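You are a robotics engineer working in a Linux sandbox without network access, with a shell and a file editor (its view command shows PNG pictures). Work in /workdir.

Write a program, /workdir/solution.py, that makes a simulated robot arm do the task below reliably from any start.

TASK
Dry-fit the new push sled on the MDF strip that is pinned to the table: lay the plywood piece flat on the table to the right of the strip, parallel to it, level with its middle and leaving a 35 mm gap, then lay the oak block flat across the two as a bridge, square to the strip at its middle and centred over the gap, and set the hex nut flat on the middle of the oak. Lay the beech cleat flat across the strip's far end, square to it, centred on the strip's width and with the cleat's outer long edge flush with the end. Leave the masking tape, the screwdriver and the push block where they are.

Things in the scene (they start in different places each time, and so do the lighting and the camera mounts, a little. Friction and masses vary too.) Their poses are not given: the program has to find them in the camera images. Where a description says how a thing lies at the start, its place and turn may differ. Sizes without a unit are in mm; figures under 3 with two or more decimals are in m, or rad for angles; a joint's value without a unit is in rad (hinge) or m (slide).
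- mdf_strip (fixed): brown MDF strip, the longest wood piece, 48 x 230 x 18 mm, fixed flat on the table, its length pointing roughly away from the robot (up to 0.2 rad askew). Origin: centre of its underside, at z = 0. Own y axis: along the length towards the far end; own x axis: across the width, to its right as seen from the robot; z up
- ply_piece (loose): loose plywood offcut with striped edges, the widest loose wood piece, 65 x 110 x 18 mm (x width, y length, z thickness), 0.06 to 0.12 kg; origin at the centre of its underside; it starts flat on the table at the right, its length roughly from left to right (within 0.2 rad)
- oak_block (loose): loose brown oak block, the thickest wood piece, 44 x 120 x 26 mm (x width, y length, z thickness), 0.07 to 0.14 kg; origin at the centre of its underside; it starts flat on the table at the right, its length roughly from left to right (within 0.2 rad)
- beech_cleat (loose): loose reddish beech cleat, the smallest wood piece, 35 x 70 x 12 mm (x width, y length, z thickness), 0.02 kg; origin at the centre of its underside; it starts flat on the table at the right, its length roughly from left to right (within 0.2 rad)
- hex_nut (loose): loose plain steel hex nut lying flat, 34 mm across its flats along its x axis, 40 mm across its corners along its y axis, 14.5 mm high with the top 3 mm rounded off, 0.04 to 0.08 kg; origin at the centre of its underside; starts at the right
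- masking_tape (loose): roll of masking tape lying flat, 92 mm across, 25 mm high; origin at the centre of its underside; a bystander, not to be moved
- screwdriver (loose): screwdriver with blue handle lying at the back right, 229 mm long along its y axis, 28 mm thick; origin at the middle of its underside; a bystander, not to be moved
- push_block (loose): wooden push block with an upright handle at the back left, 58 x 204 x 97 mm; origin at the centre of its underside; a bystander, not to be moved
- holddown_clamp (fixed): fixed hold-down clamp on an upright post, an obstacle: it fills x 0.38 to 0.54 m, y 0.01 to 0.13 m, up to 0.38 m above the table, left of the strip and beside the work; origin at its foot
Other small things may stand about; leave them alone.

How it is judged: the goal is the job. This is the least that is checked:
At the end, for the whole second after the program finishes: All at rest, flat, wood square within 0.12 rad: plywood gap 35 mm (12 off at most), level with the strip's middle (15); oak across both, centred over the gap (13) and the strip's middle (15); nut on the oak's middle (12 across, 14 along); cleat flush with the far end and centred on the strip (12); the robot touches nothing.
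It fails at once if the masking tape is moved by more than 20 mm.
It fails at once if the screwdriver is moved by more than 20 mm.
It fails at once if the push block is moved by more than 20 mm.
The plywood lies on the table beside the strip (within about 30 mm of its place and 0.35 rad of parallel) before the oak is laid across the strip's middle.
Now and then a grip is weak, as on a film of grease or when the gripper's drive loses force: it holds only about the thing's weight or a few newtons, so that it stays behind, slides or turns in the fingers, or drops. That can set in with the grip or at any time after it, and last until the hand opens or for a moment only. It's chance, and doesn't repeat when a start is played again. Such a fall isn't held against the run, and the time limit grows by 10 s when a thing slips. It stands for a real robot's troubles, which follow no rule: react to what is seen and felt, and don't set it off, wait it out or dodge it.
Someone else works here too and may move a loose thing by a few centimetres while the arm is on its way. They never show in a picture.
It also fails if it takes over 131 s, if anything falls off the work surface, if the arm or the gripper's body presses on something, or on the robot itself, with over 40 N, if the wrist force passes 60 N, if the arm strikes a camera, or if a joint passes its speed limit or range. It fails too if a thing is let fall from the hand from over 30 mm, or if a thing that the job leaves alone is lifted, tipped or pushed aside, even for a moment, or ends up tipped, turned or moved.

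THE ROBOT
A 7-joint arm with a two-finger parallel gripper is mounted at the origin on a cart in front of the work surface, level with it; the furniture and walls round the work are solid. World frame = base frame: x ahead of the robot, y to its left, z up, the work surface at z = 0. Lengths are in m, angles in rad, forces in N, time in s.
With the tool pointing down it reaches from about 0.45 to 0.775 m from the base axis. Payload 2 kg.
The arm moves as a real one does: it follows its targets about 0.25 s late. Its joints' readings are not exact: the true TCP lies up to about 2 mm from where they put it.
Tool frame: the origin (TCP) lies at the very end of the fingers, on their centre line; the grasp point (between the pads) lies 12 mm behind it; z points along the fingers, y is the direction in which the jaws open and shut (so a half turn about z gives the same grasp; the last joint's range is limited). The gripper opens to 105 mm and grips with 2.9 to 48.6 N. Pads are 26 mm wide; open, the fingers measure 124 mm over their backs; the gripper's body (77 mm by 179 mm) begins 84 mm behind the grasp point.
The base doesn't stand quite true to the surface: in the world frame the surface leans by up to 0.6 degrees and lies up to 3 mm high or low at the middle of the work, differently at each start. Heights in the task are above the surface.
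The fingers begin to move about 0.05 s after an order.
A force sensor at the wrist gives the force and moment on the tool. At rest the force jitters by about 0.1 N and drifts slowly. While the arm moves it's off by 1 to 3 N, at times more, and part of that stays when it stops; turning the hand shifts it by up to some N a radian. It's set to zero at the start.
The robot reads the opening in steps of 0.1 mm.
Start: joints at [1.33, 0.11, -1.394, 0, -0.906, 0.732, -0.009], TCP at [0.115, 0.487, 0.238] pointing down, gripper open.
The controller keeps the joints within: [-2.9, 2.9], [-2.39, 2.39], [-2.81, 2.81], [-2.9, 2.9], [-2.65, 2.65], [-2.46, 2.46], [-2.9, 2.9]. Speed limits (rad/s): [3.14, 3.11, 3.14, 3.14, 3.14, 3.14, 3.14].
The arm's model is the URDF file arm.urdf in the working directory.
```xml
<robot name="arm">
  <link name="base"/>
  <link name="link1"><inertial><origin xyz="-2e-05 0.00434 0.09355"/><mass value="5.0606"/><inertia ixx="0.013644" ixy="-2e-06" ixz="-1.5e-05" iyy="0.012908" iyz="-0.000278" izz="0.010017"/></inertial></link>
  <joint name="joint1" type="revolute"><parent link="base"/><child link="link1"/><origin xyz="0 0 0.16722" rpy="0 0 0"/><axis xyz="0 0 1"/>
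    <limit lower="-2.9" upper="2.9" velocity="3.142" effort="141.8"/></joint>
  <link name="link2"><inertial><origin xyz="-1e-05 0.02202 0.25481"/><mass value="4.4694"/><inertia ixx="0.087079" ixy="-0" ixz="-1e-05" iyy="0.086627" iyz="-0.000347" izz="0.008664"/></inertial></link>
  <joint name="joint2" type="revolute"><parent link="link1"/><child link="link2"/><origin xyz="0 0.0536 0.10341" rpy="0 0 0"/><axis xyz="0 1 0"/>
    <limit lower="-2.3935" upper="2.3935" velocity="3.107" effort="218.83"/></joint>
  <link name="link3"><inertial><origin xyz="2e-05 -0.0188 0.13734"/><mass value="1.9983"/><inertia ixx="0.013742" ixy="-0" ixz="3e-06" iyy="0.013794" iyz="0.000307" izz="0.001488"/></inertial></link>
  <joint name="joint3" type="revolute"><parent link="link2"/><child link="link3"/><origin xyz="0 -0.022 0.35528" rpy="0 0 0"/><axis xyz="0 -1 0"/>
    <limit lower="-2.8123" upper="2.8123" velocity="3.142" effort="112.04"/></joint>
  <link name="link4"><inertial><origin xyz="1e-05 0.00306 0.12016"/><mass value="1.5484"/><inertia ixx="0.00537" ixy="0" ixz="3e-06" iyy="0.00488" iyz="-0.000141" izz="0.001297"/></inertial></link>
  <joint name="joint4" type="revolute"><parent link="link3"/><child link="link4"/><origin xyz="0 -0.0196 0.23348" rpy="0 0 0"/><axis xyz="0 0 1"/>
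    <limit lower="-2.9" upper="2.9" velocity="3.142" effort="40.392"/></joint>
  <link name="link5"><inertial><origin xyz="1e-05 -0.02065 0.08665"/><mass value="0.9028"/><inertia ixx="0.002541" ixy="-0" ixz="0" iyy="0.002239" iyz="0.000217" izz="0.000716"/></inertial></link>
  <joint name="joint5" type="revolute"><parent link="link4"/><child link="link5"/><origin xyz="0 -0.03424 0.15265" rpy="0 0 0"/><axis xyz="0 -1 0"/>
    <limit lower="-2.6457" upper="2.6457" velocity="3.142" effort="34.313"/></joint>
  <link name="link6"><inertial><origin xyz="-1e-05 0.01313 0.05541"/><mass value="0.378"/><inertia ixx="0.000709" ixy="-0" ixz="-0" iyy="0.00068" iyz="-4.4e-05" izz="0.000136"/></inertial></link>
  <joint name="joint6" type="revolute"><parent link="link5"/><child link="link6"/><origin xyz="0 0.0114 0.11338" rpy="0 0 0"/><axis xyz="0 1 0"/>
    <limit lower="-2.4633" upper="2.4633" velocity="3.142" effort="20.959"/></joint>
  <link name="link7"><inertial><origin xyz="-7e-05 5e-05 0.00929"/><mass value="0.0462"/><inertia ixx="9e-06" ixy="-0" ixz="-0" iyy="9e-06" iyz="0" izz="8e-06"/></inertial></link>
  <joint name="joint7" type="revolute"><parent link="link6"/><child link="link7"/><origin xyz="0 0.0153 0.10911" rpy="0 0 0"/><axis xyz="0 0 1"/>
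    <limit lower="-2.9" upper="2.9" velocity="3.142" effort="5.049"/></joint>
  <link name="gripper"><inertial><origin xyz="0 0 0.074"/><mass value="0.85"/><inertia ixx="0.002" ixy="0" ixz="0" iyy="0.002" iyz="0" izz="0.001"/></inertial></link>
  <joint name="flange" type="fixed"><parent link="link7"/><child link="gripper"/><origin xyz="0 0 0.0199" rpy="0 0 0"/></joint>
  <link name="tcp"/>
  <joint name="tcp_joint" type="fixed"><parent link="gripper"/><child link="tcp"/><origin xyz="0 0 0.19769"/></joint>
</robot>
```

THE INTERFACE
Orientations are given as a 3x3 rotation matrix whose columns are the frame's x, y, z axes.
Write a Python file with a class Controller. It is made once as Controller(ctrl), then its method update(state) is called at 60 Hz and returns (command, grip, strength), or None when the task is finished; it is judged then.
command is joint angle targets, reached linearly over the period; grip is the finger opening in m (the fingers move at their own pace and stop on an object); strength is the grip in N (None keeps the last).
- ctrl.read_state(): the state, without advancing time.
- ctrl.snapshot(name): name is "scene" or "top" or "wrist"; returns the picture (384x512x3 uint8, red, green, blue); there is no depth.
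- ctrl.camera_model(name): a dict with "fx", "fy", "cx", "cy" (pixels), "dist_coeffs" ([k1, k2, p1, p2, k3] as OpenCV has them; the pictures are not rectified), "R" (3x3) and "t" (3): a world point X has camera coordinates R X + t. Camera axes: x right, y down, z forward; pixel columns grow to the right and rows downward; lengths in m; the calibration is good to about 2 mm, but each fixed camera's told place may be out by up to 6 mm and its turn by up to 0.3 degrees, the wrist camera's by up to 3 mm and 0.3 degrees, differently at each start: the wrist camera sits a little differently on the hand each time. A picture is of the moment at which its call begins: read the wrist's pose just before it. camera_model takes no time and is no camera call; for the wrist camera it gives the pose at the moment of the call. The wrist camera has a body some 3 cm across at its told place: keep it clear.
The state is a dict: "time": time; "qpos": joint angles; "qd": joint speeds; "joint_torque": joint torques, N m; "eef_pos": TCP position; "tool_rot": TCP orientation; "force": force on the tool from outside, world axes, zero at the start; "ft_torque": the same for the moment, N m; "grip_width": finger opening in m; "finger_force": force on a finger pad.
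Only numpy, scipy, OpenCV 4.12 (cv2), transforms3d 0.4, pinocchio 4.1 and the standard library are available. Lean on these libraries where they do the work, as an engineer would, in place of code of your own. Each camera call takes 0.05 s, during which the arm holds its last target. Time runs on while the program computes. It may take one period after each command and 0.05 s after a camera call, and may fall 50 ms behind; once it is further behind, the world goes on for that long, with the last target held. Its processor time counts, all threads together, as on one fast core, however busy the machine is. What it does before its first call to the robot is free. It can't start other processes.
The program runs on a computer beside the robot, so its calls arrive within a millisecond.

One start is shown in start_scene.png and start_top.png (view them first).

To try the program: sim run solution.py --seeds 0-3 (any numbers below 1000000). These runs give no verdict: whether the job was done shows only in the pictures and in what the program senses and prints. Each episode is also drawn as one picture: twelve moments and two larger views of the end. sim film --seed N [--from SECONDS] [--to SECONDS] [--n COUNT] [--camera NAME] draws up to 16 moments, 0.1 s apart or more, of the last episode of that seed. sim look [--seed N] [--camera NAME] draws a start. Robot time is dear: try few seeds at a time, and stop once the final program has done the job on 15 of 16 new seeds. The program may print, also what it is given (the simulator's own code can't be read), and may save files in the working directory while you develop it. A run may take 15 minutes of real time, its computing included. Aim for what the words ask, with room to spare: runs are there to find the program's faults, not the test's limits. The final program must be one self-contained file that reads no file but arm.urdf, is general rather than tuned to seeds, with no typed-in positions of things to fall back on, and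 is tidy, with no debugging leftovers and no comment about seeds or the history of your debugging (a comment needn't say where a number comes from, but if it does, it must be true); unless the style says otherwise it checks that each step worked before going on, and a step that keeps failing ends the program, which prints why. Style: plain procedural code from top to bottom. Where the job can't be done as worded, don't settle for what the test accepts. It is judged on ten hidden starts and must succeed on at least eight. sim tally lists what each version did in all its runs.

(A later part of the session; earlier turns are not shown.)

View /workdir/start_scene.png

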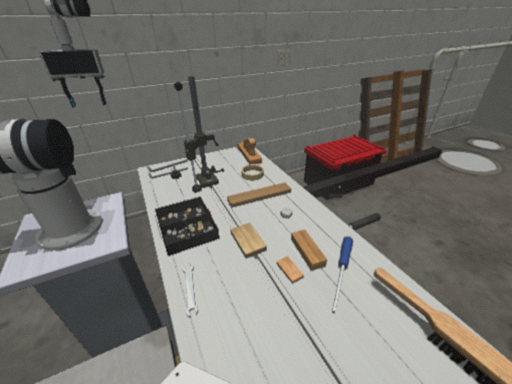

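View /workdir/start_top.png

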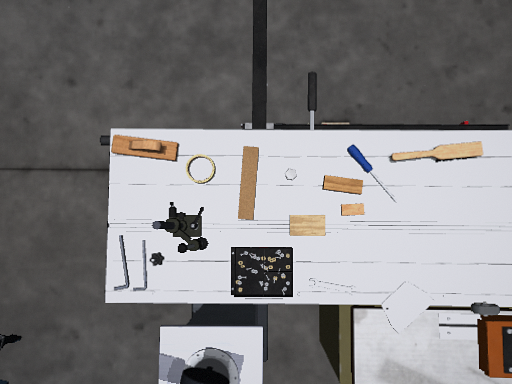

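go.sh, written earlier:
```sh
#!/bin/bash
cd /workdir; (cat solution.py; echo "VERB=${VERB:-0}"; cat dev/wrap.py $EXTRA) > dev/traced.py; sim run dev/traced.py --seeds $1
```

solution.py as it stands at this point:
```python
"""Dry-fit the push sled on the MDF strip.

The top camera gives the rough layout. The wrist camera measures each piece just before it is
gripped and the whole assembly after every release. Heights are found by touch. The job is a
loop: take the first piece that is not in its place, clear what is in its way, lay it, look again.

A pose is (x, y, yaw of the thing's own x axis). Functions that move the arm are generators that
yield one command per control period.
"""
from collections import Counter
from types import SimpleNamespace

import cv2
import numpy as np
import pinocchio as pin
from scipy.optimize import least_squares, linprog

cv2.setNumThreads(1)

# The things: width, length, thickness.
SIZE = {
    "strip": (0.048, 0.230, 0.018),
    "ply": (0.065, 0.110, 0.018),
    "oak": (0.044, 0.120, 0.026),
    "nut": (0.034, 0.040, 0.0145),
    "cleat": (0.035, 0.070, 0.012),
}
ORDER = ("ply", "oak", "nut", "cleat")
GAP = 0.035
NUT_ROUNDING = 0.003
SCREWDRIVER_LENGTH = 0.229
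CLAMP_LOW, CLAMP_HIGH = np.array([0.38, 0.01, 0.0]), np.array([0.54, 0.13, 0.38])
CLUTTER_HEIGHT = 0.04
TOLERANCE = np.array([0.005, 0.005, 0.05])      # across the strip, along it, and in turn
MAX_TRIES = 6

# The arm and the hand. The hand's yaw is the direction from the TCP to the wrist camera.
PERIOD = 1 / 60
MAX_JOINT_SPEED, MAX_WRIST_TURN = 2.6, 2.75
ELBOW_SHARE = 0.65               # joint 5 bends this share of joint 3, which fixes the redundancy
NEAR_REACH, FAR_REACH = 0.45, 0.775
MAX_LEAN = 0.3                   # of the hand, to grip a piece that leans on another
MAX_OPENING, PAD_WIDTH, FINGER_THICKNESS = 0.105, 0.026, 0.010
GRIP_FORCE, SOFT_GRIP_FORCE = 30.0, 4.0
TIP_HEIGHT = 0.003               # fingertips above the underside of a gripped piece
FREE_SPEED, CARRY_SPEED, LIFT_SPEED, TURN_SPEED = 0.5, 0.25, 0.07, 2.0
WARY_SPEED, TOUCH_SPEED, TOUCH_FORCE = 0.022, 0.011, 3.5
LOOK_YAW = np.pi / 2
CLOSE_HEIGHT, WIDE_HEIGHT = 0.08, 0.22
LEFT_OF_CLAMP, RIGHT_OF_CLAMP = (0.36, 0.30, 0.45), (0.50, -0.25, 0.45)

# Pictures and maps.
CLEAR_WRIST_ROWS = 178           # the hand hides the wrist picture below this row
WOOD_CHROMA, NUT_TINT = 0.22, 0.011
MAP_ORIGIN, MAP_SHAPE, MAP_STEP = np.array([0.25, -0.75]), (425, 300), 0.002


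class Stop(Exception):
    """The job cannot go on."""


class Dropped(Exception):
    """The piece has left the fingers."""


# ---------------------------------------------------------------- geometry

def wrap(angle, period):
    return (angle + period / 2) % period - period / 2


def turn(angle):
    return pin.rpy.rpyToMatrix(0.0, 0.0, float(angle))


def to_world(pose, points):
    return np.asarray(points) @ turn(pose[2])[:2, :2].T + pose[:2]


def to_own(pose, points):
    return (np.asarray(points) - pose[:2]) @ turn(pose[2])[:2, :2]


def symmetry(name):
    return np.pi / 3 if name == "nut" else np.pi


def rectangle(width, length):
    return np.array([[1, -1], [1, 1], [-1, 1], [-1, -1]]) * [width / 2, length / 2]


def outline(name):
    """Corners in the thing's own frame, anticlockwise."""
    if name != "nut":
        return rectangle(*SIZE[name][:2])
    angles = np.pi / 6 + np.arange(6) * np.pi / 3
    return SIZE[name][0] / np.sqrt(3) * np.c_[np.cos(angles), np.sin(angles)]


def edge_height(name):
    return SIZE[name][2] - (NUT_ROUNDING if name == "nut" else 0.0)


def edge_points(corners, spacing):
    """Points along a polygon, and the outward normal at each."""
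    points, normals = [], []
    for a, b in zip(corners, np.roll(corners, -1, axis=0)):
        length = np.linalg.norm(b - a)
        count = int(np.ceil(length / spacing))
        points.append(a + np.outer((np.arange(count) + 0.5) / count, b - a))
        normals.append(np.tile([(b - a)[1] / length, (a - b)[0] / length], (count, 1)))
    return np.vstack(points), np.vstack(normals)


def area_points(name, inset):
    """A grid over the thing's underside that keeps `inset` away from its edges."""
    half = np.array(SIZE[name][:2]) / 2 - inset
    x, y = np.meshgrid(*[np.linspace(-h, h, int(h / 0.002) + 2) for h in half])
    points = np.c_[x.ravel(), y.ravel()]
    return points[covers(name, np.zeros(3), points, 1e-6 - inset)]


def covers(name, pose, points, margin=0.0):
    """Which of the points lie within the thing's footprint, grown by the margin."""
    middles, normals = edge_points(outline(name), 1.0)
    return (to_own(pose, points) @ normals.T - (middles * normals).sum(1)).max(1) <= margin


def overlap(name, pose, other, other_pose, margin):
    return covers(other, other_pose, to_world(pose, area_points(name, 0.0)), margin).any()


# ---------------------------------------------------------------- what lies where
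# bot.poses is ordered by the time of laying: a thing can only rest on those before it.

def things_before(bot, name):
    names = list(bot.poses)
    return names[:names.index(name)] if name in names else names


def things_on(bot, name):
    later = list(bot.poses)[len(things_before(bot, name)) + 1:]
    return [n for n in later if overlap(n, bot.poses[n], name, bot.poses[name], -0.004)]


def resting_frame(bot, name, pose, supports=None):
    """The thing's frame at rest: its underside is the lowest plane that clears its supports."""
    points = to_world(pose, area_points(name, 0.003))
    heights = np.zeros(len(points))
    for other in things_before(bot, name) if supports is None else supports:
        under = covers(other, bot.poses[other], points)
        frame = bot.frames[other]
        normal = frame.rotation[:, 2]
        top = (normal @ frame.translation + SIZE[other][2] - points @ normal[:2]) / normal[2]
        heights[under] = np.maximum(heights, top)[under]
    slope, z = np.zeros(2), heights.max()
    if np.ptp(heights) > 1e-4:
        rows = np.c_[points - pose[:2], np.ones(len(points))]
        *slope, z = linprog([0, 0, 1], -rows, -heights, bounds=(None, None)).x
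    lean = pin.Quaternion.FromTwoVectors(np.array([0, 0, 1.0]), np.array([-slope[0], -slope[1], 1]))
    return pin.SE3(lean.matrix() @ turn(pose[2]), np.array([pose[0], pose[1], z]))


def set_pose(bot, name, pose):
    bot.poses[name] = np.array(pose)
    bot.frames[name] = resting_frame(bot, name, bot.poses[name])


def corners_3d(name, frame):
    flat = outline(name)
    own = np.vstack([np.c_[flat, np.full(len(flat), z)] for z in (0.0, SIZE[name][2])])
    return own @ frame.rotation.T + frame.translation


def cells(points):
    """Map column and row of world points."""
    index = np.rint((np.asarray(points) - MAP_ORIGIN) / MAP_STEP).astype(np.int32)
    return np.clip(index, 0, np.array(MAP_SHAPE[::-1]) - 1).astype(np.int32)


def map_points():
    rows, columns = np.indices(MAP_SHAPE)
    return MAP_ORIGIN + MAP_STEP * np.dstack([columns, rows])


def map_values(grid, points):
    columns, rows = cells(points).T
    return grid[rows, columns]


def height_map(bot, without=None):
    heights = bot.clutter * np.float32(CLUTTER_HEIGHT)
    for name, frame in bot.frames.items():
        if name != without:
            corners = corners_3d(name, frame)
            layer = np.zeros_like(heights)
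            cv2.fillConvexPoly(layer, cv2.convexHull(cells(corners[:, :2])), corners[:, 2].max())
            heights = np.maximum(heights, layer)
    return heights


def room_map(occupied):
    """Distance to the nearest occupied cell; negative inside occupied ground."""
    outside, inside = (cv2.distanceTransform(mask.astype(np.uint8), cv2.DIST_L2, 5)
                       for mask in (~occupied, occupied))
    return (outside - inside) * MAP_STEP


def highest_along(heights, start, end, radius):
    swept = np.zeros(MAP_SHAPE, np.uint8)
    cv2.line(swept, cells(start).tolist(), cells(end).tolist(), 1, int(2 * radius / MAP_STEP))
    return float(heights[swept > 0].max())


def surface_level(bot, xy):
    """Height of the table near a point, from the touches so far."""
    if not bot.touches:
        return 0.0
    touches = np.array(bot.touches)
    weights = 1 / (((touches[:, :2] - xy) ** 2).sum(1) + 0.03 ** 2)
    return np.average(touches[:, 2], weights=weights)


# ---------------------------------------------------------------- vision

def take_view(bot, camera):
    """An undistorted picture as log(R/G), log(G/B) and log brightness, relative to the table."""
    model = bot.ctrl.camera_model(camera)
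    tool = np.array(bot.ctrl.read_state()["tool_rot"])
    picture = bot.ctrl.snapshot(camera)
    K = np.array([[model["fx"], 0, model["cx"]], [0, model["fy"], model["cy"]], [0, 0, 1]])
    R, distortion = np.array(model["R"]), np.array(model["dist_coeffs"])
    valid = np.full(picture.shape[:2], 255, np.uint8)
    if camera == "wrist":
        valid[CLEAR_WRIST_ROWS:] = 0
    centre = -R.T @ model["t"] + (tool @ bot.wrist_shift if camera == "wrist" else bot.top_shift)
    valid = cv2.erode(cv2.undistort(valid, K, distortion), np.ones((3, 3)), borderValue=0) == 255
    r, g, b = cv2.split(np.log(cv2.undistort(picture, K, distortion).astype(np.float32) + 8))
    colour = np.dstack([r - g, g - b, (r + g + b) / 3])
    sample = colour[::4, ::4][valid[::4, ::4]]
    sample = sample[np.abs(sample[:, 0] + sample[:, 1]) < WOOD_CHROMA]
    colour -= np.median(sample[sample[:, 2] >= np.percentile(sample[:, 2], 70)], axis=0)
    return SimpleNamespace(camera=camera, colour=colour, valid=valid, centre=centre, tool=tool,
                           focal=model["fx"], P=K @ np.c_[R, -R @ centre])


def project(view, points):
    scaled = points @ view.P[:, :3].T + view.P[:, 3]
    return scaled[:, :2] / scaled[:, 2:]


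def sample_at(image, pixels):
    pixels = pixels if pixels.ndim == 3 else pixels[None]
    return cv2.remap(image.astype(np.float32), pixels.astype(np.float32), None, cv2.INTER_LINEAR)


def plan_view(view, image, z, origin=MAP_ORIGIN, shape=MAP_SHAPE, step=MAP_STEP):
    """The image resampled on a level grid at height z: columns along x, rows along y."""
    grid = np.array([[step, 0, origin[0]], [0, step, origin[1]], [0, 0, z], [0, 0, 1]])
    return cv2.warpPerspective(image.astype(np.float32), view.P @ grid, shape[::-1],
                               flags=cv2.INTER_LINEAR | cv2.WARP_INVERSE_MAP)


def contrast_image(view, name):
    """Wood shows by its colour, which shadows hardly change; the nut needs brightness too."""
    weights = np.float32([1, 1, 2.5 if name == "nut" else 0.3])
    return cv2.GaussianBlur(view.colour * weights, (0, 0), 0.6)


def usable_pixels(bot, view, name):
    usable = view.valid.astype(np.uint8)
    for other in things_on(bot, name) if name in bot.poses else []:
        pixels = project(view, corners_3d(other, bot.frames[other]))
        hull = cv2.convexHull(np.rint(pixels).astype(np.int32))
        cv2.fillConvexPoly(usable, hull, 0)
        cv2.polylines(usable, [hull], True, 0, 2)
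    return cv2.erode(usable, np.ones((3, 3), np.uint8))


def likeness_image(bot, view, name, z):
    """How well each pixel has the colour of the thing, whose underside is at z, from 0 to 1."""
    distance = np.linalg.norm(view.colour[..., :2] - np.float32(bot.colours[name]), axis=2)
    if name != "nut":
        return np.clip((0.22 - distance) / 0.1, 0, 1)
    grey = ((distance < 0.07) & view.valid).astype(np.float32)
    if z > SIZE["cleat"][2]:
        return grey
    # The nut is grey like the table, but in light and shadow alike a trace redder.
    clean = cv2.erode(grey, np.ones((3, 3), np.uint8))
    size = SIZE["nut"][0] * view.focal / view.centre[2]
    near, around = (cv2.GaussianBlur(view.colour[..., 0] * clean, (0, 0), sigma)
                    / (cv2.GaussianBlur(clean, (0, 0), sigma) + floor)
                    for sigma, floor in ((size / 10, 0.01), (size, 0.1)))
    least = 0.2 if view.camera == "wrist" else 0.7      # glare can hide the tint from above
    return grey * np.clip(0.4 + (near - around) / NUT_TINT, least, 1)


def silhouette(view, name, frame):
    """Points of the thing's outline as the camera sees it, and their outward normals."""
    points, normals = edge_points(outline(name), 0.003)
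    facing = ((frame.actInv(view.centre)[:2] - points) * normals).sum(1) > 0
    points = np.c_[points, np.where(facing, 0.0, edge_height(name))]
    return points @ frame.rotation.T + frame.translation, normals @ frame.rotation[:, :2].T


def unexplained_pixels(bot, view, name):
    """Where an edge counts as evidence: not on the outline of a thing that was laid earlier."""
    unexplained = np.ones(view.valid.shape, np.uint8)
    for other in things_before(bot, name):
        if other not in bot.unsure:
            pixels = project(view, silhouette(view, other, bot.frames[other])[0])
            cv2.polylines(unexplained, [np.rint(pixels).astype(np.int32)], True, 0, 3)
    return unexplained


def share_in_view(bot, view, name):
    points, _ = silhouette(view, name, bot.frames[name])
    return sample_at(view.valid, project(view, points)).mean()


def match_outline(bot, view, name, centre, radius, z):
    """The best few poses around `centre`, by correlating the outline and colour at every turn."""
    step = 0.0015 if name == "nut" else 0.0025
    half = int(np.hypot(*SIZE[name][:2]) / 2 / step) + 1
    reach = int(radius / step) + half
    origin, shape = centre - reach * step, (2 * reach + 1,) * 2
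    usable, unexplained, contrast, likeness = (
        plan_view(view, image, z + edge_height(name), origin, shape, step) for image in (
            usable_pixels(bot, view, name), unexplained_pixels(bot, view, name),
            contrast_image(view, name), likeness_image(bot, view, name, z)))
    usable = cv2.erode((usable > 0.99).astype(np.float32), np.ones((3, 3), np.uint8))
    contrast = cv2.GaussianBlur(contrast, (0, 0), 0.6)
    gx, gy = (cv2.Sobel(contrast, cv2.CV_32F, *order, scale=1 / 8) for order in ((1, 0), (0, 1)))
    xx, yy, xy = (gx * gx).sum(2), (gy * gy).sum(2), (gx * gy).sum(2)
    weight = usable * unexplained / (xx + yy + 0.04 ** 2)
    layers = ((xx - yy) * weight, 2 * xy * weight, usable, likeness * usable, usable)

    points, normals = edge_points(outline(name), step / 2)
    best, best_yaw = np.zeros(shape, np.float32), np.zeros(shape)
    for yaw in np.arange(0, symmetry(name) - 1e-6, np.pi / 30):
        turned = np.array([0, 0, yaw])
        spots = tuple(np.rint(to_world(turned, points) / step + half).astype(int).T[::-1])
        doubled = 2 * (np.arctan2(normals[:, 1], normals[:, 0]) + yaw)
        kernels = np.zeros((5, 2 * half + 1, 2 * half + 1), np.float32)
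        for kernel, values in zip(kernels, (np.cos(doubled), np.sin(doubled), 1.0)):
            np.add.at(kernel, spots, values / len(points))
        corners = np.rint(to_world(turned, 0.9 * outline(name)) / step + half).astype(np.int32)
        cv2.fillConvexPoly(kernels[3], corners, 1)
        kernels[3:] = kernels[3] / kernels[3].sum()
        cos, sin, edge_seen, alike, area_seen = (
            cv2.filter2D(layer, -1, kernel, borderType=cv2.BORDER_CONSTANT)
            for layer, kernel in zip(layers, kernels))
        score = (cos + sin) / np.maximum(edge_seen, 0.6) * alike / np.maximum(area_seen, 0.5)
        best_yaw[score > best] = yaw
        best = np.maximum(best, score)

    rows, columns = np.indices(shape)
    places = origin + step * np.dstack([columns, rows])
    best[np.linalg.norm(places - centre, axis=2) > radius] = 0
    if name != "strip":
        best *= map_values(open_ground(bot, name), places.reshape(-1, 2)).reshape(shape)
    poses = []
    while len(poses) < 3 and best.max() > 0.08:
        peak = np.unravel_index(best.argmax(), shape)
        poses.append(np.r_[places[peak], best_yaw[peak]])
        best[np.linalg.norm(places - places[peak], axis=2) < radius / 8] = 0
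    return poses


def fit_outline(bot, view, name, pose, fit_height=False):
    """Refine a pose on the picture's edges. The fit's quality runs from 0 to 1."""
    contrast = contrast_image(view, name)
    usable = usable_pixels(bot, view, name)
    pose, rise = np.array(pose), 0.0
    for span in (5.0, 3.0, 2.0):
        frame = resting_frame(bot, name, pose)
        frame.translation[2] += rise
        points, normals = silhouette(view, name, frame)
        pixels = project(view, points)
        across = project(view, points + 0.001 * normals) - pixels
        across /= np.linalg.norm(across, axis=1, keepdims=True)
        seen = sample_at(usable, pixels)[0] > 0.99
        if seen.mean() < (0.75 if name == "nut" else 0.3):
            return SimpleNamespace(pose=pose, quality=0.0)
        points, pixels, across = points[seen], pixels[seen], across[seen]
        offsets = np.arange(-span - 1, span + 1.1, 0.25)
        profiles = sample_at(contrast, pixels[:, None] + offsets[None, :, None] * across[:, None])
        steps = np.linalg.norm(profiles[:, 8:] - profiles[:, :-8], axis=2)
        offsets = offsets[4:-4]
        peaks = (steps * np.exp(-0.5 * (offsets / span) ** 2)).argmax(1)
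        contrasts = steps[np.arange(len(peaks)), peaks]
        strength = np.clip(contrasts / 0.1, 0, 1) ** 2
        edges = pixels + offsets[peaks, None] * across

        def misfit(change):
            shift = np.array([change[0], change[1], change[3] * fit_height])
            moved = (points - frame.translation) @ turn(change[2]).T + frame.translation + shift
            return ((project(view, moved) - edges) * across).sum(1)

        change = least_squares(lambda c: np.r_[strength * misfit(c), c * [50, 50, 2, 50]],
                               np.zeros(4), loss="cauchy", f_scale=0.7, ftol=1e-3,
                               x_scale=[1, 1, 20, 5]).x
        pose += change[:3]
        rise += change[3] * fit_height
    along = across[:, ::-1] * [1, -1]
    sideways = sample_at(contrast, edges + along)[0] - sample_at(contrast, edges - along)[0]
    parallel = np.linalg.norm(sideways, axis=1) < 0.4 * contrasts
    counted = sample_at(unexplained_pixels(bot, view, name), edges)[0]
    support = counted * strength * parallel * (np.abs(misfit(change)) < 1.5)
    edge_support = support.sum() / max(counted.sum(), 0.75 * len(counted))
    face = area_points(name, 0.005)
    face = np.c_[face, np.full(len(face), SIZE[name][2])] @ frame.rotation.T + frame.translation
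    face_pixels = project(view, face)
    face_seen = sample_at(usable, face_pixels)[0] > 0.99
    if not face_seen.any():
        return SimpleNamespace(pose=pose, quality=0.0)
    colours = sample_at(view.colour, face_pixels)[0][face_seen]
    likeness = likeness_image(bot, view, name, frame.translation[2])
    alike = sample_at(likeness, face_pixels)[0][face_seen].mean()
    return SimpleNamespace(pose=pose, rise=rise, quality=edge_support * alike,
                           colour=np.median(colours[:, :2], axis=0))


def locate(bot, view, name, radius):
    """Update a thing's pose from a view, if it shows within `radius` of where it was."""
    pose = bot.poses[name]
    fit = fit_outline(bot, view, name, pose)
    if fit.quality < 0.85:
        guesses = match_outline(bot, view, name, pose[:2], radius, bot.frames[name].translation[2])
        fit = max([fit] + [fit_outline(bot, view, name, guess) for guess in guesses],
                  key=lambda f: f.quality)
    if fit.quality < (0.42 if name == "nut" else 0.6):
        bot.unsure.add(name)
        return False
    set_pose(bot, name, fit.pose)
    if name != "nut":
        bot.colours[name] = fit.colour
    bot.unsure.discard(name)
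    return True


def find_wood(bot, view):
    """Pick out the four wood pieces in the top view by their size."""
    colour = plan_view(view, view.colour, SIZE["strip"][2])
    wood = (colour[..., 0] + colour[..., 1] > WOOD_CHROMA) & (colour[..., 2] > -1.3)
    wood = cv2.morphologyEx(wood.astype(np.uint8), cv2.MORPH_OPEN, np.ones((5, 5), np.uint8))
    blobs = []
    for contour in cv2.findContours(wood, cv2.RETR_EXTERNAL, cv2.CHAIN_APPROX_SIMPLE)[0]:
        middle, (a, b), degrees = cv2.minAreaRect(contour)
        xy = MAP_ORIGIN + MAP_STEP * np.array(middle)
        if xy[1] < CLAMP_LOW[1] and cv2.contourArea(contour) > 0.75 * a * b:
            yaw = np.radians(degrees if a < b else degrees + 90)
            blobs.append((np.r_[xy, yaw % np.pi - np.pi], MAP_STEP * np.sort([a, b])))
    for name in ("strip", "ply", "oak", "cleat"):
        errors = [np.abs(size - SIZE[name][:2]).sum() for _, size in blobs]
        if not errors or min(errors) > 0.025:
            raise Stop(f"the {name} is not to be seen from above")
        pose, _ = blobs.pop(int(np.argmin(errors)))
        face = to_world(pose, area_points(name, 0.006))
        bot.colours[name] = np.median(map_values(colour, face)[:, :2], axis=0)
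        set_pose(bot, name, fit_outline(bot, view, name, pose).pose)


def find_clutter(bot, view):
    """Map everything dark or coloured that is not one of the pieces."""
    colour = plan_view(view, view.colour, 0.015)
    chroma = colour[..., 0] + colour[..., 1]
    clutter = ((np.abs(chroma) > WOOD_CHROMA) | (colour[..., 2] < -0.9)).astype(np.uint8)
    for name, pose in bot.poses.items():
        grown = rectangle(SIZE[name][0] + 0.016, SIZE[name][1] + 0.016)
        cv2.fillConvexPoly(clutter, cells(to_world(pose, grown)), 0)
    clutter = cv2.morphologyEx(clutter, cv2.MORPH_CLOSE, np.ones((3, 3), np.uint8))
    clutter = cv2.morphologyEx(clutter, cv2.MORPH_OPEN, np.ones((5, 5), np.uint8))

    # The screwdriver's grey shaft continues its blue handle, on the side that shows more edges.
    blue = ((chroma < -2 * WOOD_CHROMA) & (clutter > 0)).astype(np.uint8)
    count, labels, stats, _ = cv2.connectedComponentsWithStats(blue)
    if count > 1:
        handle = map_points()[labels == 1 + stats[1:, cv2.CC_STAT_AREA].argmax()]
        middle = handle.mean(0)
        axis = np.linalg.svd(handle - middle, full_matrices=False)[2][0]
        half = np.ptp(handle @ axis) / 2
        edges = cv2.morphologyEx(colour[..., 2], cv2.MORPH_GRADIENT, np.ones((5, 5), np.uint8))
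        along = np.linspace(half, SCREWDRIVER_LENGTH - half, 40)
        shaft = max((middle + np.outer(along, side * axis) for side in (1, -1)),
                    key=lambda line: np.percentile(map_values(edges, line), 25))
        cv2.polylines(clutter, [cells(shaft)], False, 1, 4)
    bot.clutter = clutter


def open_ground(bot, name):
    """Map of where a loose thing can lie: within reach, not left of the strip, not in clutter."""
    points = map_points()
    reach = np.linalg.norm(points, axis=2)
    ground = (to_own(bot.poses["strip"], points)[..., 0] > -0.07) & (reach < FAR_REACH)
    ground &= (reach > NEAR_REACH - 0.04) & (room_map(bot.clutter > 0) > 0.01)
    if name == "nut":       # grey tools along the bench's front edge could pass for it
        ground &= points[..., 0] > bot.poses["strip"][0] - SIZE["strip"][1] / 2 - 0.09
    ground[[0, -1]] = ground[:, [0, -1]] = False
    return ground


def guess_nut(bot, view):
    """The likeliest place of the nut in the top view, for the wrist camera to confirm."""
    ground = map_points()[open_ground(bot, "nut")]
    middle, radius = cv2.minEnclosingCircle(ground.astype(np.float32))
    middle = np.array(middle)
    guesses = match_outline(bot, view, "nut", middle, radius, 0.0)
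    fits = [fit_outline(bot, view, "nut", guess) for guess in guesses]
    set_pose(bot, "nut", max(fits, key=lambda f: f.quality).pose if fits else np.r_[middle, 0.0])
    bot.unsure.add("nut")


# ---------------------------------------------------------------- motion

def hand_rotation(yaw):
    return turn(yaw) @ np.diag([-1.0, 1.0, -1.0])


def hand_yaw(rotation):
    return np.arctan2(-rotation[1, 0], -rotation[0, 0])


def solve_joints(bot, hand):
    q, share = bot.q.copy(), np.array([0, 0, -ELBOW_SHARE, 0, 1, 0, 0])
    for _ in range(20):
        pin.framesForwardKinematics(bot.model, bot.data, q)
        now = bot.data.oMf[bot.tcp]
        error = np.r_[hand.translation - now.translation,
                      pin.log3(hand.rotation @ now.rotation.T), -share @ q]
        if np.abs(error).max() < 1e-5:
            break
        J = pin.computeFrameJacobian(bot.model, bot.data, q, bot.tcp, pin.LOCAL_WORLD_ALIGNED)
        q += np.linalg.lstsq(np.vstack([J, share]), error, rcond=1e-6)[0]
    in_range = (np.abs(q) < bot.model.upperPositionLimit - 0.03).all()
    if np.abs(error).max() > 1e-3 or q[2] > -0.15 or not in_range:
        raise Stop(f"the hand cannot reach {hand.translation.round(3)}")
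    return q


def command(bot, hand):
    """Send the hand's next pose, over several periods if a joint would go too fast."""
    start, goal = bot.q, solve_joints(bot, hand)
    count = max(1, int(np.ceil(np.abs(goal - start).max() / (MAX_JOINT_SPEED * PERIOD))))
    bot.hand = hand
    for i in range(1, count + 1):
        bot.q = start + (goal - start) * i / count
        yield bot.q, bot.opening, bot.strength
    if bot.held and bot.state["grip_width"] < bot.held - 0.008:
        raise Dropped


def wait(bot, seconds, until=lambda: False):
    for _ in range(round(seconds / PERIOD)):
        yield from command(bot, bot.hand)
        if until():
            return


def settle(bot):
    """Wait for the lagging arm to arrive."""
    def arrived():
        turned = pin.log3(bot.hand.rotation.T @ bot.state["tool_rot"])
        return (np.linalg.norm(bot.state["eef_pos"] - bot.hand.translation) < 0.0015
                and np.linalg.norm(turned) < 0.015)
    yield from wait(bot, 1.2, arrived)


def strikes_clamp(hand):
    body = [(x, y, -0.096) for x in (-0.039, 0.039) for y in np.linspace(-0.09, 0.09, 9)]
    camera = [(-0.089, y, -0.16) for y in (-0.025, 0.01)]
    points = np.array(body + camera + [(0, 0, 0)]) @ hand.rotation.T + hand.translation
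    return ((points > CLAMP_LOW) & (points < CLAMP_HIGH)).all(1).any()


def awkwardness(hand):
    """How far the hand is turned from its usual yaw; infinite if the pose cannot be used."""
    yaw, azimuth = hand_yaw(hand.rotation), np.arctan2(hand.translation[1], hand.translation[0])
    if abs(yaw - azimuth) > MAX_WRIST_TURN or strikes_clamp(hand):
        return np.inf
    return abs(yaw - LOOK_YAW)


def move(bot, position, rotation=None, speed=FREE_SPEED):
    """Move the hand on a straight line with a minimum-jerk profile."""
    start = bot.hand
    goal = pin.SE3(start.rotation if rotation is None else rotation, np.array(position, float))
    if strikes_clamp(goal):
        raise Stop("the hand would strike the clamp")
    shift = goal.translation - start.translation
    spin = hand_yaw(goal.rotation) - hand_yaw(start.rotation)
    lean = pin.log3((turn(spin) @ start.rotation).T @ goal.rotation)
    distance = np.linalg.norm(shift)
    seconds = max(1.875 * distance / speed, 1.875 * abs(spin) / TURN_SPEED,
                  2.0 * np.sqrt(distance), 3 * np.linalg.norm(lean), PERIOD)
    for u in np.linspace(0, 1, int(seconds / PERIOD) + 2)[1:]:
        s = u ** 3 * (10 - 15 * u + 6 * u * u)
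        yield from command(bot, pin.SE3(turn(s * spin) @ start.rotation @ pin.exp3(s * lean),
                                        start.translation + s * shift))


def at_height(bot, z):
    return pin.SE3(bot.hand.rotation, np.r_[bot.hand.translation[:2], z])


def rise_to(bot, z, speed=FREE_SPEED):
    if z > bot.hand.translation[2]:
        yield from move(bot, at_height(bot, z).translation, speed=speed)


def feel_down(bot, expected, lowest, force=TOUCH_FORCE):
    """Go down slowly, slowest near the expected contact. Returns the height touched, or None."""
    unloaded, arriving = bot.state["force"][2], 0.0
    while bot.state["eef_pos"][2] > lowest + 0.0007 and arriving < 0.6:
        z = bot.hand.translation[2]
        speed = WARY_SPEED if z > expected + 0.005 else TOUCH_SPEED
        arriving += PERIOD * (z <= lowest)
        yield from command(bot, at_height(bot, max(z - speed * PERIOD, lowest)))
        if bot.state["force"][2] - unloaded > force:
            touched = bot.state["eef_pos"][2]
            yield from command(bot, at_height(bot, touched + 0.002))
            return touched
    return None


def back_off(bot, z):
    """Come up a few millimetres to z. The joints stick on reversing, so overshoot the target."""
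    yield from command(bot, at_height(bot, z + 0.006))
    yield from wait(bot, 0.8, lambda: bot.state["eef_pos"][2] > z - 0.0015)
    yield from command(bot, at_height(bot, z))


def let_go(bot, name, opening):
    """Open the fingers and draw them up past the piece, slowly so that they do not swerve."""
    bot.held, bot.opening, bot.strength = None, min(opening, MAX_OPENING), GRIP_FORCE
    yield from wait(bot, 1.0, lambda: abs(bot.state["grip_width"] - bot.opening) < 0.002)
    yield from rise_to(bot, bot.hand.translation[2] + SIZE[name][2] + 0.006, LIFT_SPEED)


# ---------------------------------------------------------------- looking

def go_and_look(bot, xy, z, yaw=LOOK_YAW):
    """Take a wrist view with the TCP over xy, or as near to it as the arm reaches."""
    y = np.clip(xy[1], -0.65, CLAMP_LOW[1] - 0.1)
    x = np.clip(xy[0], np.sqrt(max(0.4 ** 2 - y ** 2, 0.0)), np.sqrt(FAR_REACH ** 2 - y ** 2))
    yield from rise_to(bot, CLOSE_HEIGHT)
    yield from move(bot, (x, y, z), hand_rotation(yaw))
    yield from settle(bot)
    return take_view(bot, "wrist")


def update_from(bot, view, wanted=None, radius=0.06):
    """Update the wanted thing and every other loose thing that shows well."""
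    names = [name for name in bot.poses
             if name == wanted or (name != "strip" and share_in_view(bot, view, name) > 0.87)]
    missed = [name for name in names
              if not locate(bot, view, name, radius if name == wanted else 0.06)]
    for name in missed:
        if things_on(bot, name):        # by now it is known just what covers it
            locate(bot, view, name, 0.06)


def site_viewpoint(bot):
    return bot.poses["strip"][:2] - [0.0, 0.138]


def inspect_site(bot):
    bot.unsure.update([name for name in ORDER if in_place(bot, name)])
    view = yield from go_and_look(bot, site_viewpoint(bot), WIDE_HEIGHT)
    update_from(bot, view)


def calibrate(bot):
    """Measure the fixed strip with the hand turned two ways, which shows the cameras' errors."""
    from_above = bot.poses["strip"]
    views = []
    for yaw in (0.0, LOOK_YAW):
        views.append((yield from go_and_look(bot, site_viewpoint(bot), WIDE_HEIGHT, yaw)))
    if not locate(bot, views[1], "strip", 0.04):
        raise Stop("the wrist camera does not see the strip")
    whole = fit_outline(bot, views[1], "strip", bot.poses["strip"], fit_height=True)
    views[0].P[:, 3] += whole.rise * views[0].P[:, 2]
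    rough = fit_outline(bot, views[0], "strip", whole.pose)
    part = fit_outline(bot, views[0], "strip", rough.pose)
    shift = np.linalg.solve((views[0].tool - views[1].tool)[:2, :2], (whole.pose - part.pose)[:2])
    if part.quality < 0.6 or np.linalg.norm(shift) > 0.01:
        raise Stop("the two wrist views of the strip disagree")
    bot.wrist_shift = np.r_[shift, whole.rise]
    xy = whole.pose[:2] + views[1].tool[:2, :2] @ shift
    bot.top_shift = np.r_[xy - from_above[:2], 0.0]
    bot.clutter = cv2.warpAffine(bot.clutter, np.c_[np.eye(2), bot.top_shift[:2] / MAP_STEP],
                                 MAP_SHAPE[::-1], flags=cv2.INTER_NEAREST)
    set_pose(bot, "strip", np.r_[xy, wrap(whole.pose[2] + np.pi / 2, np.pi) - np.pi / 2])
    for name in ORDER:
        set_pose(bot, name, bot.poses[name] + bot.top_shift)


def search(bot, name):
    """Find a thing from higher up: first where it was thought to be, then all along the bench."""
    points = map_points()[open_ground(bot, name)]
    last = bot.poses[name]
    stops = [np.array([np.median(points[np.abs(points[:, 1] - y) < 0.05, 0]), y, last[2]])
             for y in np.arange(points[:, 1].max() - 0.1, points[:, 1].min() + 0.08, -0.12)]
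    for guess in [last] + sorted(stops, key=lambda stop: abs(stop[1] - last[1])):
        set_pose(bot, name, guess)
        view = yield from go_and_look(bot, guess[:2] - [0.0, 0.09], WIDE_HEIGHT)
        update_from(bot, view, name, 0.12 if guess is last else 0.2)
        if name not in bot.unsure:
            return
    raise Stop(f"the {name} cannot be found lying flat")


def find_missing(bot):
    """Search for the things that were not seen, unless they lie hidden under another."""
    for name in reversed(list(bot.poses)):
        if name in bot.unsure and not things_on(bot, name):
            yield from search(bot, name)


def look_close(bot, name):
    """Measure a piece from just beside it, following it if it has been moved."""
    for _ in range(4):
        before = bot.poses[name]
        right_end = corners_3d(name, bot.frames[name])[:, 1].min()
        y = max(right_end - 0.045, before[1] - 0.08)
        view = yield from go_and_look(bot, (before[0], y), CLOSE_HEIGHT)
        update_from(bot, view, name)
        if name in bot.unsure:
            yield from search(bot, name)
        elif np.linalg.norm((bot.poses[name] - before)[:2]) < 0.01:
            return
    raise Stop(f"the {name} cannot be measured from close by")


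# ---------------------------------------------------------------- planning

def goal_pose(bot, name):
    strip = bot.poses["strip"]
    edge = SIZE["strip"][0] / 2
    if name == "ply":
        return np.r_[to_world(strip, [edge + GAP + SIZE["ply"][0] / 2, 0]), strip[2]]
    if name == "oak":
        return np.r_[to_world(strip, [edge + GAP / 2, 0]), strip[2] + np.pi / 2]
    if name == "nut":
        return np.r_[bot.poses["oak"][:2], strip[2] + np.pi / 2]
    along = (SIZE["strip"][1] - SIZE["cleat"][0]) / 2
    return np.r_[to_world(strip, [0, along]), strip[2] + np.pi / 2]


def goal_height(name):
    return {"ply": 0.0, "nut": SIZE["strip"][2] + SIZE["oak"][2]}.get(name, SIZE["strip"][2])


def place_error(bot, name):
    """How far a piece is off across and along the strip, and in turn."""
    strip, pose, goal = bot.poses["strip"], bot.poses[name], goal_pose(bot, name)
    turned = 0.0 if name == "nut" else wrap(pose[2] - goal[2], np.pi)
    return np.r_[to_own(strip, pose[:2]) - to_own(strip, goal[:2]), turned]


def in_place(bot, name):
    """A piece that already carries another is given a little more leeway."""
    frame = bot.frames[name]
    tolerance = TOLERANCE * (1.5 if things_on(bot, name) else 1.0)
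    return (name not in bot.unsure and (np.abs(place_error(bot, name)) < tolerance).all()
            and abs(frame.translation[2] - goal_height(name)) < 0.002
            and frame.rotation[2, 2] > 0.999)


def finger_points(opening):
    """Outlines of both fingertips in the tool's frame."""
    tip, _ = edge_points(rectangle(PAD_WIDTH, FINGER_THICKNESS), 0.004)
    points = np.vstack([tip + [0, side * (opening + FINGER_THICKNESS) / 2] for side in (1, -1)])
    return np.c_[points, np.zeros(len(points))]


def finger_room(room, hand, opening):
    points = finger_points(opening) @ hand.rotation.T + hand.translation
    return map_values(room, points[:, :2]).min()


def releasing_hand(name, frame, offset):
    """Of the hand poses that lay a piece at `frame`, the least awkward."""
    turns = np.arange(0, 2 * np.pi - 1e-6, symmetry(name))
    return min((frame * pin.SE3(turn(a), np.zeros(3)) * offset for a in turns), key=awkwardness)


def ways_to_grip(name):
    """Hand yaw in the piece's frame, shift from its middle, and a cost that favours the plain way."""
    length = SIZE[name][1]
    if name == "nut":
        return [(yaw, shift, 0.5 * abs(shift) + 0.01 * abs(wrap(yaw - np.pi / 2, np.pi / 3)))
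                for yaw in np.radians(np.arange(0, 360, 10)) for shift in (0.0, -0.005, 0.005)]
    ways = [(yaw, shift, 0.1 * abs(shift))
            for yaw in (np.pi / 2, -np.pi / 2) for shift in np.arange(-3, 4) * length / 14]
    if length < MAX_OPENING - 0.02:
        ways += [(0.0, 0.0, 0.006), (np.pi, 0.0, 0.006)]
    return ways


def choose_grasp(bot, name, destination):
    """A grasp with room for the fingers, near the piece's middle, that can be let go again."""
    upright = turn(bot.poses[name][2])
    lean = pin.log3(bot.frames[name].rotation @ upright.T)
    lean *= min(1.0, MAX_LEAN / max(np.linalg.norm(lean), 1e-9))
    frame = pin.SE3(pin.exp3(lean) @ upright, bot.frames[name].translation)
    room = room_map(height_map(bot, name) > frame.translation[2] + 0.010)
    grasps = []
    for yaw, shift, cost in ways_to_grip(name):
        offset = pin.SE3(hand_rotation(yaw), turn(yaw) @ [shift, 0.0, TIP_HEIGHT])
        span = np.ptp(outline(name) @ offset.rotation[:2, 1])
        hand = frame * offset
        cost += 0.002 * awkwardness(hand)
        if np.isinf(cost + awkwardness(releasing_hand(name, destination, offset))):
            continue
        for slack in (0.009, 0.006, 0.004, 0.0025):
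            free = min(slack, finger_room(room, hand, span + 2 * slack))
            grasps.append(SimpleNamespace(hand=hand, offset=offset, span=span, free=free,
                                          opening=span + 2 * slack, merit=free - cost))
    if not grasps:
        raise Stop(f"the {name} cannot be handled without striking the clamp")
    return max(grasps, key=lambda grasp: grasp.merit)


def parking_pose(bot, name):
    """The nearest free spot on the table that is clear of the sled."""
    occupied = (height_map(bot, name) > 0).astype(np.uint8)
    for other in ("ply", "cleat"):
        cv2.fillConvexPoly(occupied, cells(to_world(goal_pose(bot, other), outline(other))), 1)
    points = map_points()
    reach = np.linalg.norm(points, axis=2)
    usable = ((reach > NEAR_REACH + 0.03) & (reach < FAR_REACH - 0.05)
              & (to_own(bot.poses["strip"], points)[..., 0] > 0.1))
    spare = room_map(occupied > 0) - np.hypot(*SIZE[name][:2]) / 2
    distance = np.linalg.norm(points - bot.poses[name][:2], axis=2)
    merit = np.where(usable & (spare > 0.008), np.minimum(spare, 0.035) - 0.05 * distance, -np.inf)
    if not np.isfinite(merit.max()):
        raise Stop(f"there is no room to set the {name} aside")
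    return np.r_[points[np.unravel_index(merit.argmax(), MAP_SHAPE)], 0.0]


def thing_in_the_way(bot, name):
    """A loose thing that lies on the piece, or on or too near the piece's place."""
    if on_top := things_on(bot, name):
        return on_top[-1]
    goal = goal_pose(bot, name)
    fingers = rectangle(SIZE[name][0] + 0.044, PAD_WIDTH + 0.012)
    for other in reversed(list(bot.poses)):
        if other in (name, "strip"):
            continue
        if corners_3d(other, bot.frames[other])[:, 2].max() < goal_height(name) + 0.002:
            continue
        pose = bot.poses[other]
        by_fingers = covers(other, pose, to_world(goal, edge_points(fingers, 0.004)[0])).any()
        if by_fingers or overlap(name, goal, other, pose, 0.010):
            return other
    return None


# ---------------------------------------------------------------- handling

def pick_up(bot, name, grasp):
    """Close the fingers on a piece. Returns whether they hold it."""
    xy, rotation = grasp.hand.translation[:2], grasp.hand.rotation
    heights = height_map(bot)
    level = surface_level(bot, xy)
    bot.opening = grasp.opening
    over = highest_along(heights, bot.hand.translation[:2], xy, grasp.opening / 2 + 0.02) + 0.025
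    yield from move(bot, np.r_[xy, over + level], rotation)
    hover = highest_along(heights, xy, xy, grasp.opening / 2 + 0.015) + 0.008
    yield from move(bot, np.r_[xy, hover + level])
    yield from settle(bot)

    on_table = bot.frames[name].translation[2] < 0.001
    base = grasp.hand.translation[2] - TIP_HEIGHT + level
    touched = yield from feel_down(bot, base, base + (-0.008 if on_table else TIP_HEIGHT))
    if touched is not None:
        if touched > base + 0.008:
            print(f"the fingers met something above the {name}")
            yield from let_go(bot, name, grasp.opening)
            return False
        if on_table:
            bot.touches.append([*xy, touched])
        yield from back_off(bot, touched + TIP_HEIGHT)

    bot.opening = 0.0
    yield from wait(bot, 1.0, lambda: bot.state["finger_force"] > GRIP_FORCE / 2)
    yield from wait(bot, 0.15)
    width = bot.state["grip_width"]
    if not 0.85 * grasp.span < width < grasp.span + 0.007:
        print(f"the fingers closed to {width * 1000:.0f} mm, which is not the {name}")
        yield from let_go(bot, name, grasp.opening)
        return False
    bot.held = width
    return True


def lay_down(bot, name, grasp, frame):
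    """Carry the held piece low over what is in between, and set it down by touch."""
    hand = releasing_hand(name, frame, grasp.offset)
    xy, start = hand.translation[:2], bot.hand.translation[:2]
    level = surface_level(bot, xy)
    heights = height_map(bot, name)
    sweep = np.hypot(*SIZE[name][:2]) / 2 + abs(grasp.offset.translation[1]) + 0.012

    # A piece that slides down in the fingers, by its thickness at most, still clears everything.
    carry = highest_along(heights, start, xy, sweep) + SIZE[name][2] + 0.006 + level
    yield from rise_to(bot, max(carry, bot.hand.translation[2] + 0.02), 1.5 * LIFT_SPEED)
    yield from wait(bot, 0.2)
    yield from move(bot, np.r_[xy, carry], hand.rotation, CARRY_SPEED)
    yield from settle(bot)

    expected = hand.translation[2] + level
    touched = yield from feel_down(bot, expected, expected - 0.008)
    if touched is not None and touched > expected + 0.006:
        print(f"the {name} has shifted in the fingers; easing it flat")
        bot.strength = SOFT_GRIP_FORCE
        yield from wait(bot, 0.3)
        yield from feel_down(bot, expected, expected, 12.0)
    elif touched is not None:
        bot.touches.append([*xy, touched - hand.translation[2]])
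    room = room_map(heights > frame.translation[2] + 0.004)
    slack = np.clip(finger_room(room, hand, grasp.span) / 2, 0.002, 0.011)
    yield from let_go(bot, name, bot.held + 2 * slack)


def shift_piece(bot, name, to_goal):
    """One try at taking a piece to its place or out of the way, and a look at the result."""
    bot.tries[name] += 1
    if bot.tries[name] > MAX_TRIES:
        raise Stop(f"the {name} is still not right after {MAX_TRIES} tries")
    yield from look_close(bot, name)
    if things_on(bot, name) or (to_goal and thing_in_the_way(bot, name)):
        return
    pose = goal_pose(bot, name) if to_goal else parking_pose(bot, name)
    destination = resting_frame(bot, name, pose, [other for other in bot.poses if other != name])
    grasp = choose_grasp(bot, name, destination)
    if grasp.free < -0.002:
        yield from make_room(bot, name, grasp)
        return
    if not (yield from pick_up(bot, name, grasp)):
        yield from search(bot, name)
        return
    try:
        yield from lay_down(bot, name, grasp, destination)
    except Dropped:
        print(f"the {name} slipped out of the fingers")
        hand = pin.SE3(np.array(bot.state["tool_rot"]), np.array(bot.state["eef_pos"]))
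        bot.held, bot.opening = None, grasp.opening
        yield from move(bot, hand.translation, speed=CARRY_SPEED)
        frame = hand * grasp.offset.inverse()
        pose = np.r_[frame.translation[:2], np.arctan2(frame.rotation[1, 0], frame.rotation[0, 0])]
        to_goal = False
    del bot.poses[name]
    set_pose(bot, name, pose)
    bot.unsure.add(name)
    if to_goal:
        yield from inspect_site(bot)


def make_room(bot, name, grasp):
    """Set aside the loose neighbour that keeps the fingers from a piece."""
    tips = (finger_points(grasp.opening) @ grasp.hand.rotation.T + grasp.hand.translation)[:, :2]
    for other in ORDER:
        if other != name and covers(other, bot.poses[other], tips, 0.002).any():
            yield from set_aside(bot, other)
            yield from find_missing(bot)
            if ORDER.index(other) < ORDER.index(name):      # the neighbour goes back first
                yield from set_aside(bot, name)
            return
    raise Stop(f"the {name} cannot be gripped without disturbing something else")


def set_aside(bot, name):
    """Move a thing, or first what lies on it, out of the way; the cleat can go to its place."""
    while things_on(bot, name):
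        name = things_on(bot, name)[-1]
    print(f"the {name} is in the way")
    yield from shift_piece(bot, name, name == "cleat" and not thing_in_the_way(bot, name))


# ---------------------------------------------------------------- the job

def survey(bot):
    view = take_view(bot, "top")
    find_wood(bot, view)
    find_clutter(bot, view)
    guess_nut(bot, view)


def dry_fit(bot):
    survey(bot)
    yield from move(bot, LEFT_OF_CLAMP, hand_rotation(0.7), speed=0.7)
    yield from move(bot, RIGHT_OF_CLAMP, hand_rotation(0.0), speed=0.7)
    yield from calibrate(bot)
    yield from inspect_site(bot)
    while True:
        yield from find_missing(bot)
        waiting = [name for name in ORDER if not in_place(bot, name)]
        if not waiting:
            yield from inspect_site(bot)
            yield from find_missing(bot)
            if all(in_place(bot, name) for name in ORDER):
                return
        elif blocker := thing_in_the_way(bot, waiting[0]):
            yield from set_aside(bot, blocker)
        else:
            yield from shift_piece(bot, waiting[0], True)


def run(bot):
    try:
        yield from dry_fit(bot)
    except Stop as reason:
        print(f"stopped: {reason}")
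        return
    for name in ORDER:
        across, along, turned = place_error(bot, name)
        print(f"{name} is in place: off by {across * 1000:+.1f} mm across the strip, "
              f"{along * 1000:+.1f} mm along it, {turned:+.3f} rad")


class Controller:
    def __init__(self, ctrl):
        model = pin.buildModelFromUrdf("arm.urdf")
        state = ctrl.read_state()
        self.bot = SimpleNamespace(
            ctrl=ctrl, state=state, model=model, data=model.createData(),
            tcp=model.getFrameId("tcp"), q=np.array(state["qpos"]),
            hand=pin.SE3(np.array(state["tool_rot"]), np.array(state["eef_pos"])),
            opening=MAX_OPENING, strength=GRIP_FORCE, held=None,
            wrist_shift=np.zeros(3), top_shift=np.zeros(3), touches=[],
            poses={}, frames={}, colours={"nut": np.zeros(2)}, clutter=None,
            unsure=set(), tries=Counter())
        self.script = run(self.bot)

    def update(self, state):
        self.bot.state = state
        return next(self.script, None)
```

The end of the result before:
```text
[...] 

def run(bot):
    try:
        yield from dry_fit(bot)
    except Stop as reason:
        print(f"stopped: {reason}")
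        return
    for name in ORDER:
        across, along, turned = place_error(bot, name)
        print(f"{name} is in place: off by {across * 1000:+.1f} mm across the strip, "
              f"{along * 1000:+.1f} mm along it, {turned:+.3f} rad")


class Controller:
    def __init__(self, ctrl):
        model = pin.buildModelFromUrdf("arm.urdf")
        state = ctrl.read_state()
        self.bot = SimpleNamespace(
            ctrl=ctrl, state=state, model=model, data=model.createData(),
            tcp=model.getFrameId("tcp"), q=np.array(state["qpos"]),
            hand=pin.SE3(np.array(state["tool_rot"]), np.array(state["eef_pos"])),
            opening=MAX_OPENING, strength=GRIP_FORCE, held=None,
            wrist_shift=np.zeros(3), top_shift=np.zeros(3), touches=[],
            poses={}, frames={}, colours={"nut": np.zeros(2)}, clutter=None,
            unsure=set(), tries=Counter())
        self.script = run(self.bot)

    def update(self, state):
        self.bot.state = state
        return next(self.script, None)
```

```bash
cd /workdir; python3 - <<'E'
s=open('solution.py').read()
def rep(a,b):
    global s
    assert s.count(a)==1,a
    s=s.replace(a,b)
def between(a,b,new):
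    global s
    i=s.index(a); j=s.index(b,i); s=s[:i]+new+s[j:]
rep("def let_go(",'''def close_fingers(bot):
    """Close until the fingers stop. Returns their opening."""
    bot.opening = 0.0
    yield from wait(bot, 0.15)
    for _ in range(10):
        before = bot.state["grip_width"]
        yield from wait(bot, 0.1)
        if before - bot.state["grip_width"] < 0.0005:
            break
    return bot.state["grip_width"]


def let_go(''')
between("    bot.opening = 0.0\n    yield from wait(bot, 1.0, lambda: bot.state[\"finger_force\"]","    if not 0.85","    width = yield from close_fingers(bot)\n")
between("        print(f\"the {name} slipped out","        to_goal = False","        pose = yield from stop_after_slip(bot, name, grasp)\n")
rep("def shift_piece(",'''def stop_after_slip(bot, name, grasp):
    """Halt, and set the piece down if it still hangs in the fingers. Returns its likely pose."""
    print(f"the {name} slipped")
    hand = pin.SE3(np.array(bot.state["tool_rot"]), np.array(bot.state["eef_pos"]))
    bot.held = None
    yield from move(bot, hand.translation, speed=CARRY_SPEED)
    if (yield from close_fingers(bot)) > SIZE["cleat"][2] / 2:
        table = surface_level(bot, hand.translation[:2]) + TIP_HEIGHT
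        yield from feel_down(bot, table, table)
        yield from let_go(bot, name, grasp.opening)
    frame = hand * grasp.offset.inverse()
    return np.r_[frame.translation[:2], np.arctan2(frame.rotation[1, 0], frame.rotation[0, 0])]


def shift_piece(''')
rep('"""The piece has left the fingers."""','"""The fingers have lost their hold on the piece."""')
rep("""        if name not in bot.unsure:
            return
    raise Stop(f"the {name} cannot be found""","""        if name not in bot.unsure or (guess is last and things_on(bot, name)):
            return
    raise Stop(f"the {name} cannot be found""")
rep('''    """Find a thing from higher up: first where it was thought to be, then all along the bench."""''',
'''    """Look for a thing where it was thought to be, then all along the bench unless it is covered."""'''.replace("Look for a thing","Seek a thing"))
rep('''    """Search for the things that were not seen, unless they lie hidden under another."""
    for name in reversed(list(bot.poses)):
        if name in bot.unsure and not things_on(bot, name):''','''    """Search for the things that were not seen, the uppermost first."""
    for name in reversed(list(bot.poses)):
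        if name in bot.unsure:''')
rep("""        if name in bot.unsure:
            yield from search(bot, name)
        elif np""","""        if name in bot.unsure:
            yield from search(bot, name)
            if things_on(bot, name):
                return
        elif np""")
rep("""    usable = ((reach > NEAR_REACH + 0.03) & (reach < FAR_REACH - 0.05)
""","""    usable = (open_ground(bot, name) & (reach > NEAR_REACH + 0.03) & (reach < FAR_REACH - 0.05)
""")
rep("abs(grasp.offset.translation[1])","np.hypot(*grasp.offset.translation[:2])")
rep("and a cost that favours the plain way.","and a cost against unusual ways.")
open('solution.py','w').write(s)
E
awk 'length>100{print FILENAME": "FNR}' solution.py
echo "FAULT={'ply':(None,.5),'nut':(np.array([.05,.0]),.046)}" > dev/fb.py
EXTRA="dev/fault.py dev/fb.py" dev/go.sh 35 | grep -v ' ok=True'
```

```text
seed 35: ran (123.19 s, 5.31 s of it while the program computed)
  peaks (forces smoothed over 0.04 s; joint_speed as a share of its limit): {'wrist_N': 45.49, 'joint_speed': 0.66}; upsets: ['ply_piece was moved 22 mm at 5.0 s']
  printed:
    cal [-0.0024 -0.0002 -0.006 ] [0.0015 0.0004 0.    ] [ 0.5798 -0.1293 -1.4411]
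    the cleat is in the way
    11.7-15.3 pick cleat True free=0.0090 w=0.0347
    the cleat slipped
    the cleat is in the way
    19.6-23.1 pick cleat True free=0.0090 w=0.0347
    31.6-35.5 pick ply True free=0.0090 w=0.0648
    INJECT drop ply
    the ply slipped
    42.5-47.1 pick ply True free=0.0090 w=0.0648
    56.4-60.7 pick oak True free=0.0090 w=0.0439
    70.1-74.3 pick nut True free=0.0090 w=0.0341
    INJECT nut
    the nut slipped
    the nut is in the way
    86.9 feel exp=0.0318 got=None
    the fingers closed to 46 mm, which is not the nut
    83.1-87.8 pick nut False free=0.0040 w=0.0520
    the nut is in the way
    95.0 feel exp=0.0341 got=None
    the fingers closed to 44 mm, which is not the nut
    91.2-95.9 pick nut False free=0.0090 w=0.0520
    the nut is in the way
    103.0 feel exp=0.0327 got=None
    the fingers closed to 45 mm, which is not the nut
    99.3-103.9 pick nut False free=0.0040 w=0.0520
    the nut is in the way
    111.0 feel exp=0.0327 got=None
    the fingers closed to 45 mm, which is not the nut
    107.3-111.9 pick nut False free=0.0040 w=0.0520
    the nut is in the way
    119.0 feel exp=0.0358 got=None
    the fingers closed to 44 mm, which is not the nut
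    115.3-119.9 pick nut False free=0.0090 w=0.0520
    the nut is in the way
    stopped: the nut is still not right after 6 tries
    rec 5798_1293
seed 35 drawn, picture: /workdir/pics/film_24_35.png
1 run
```

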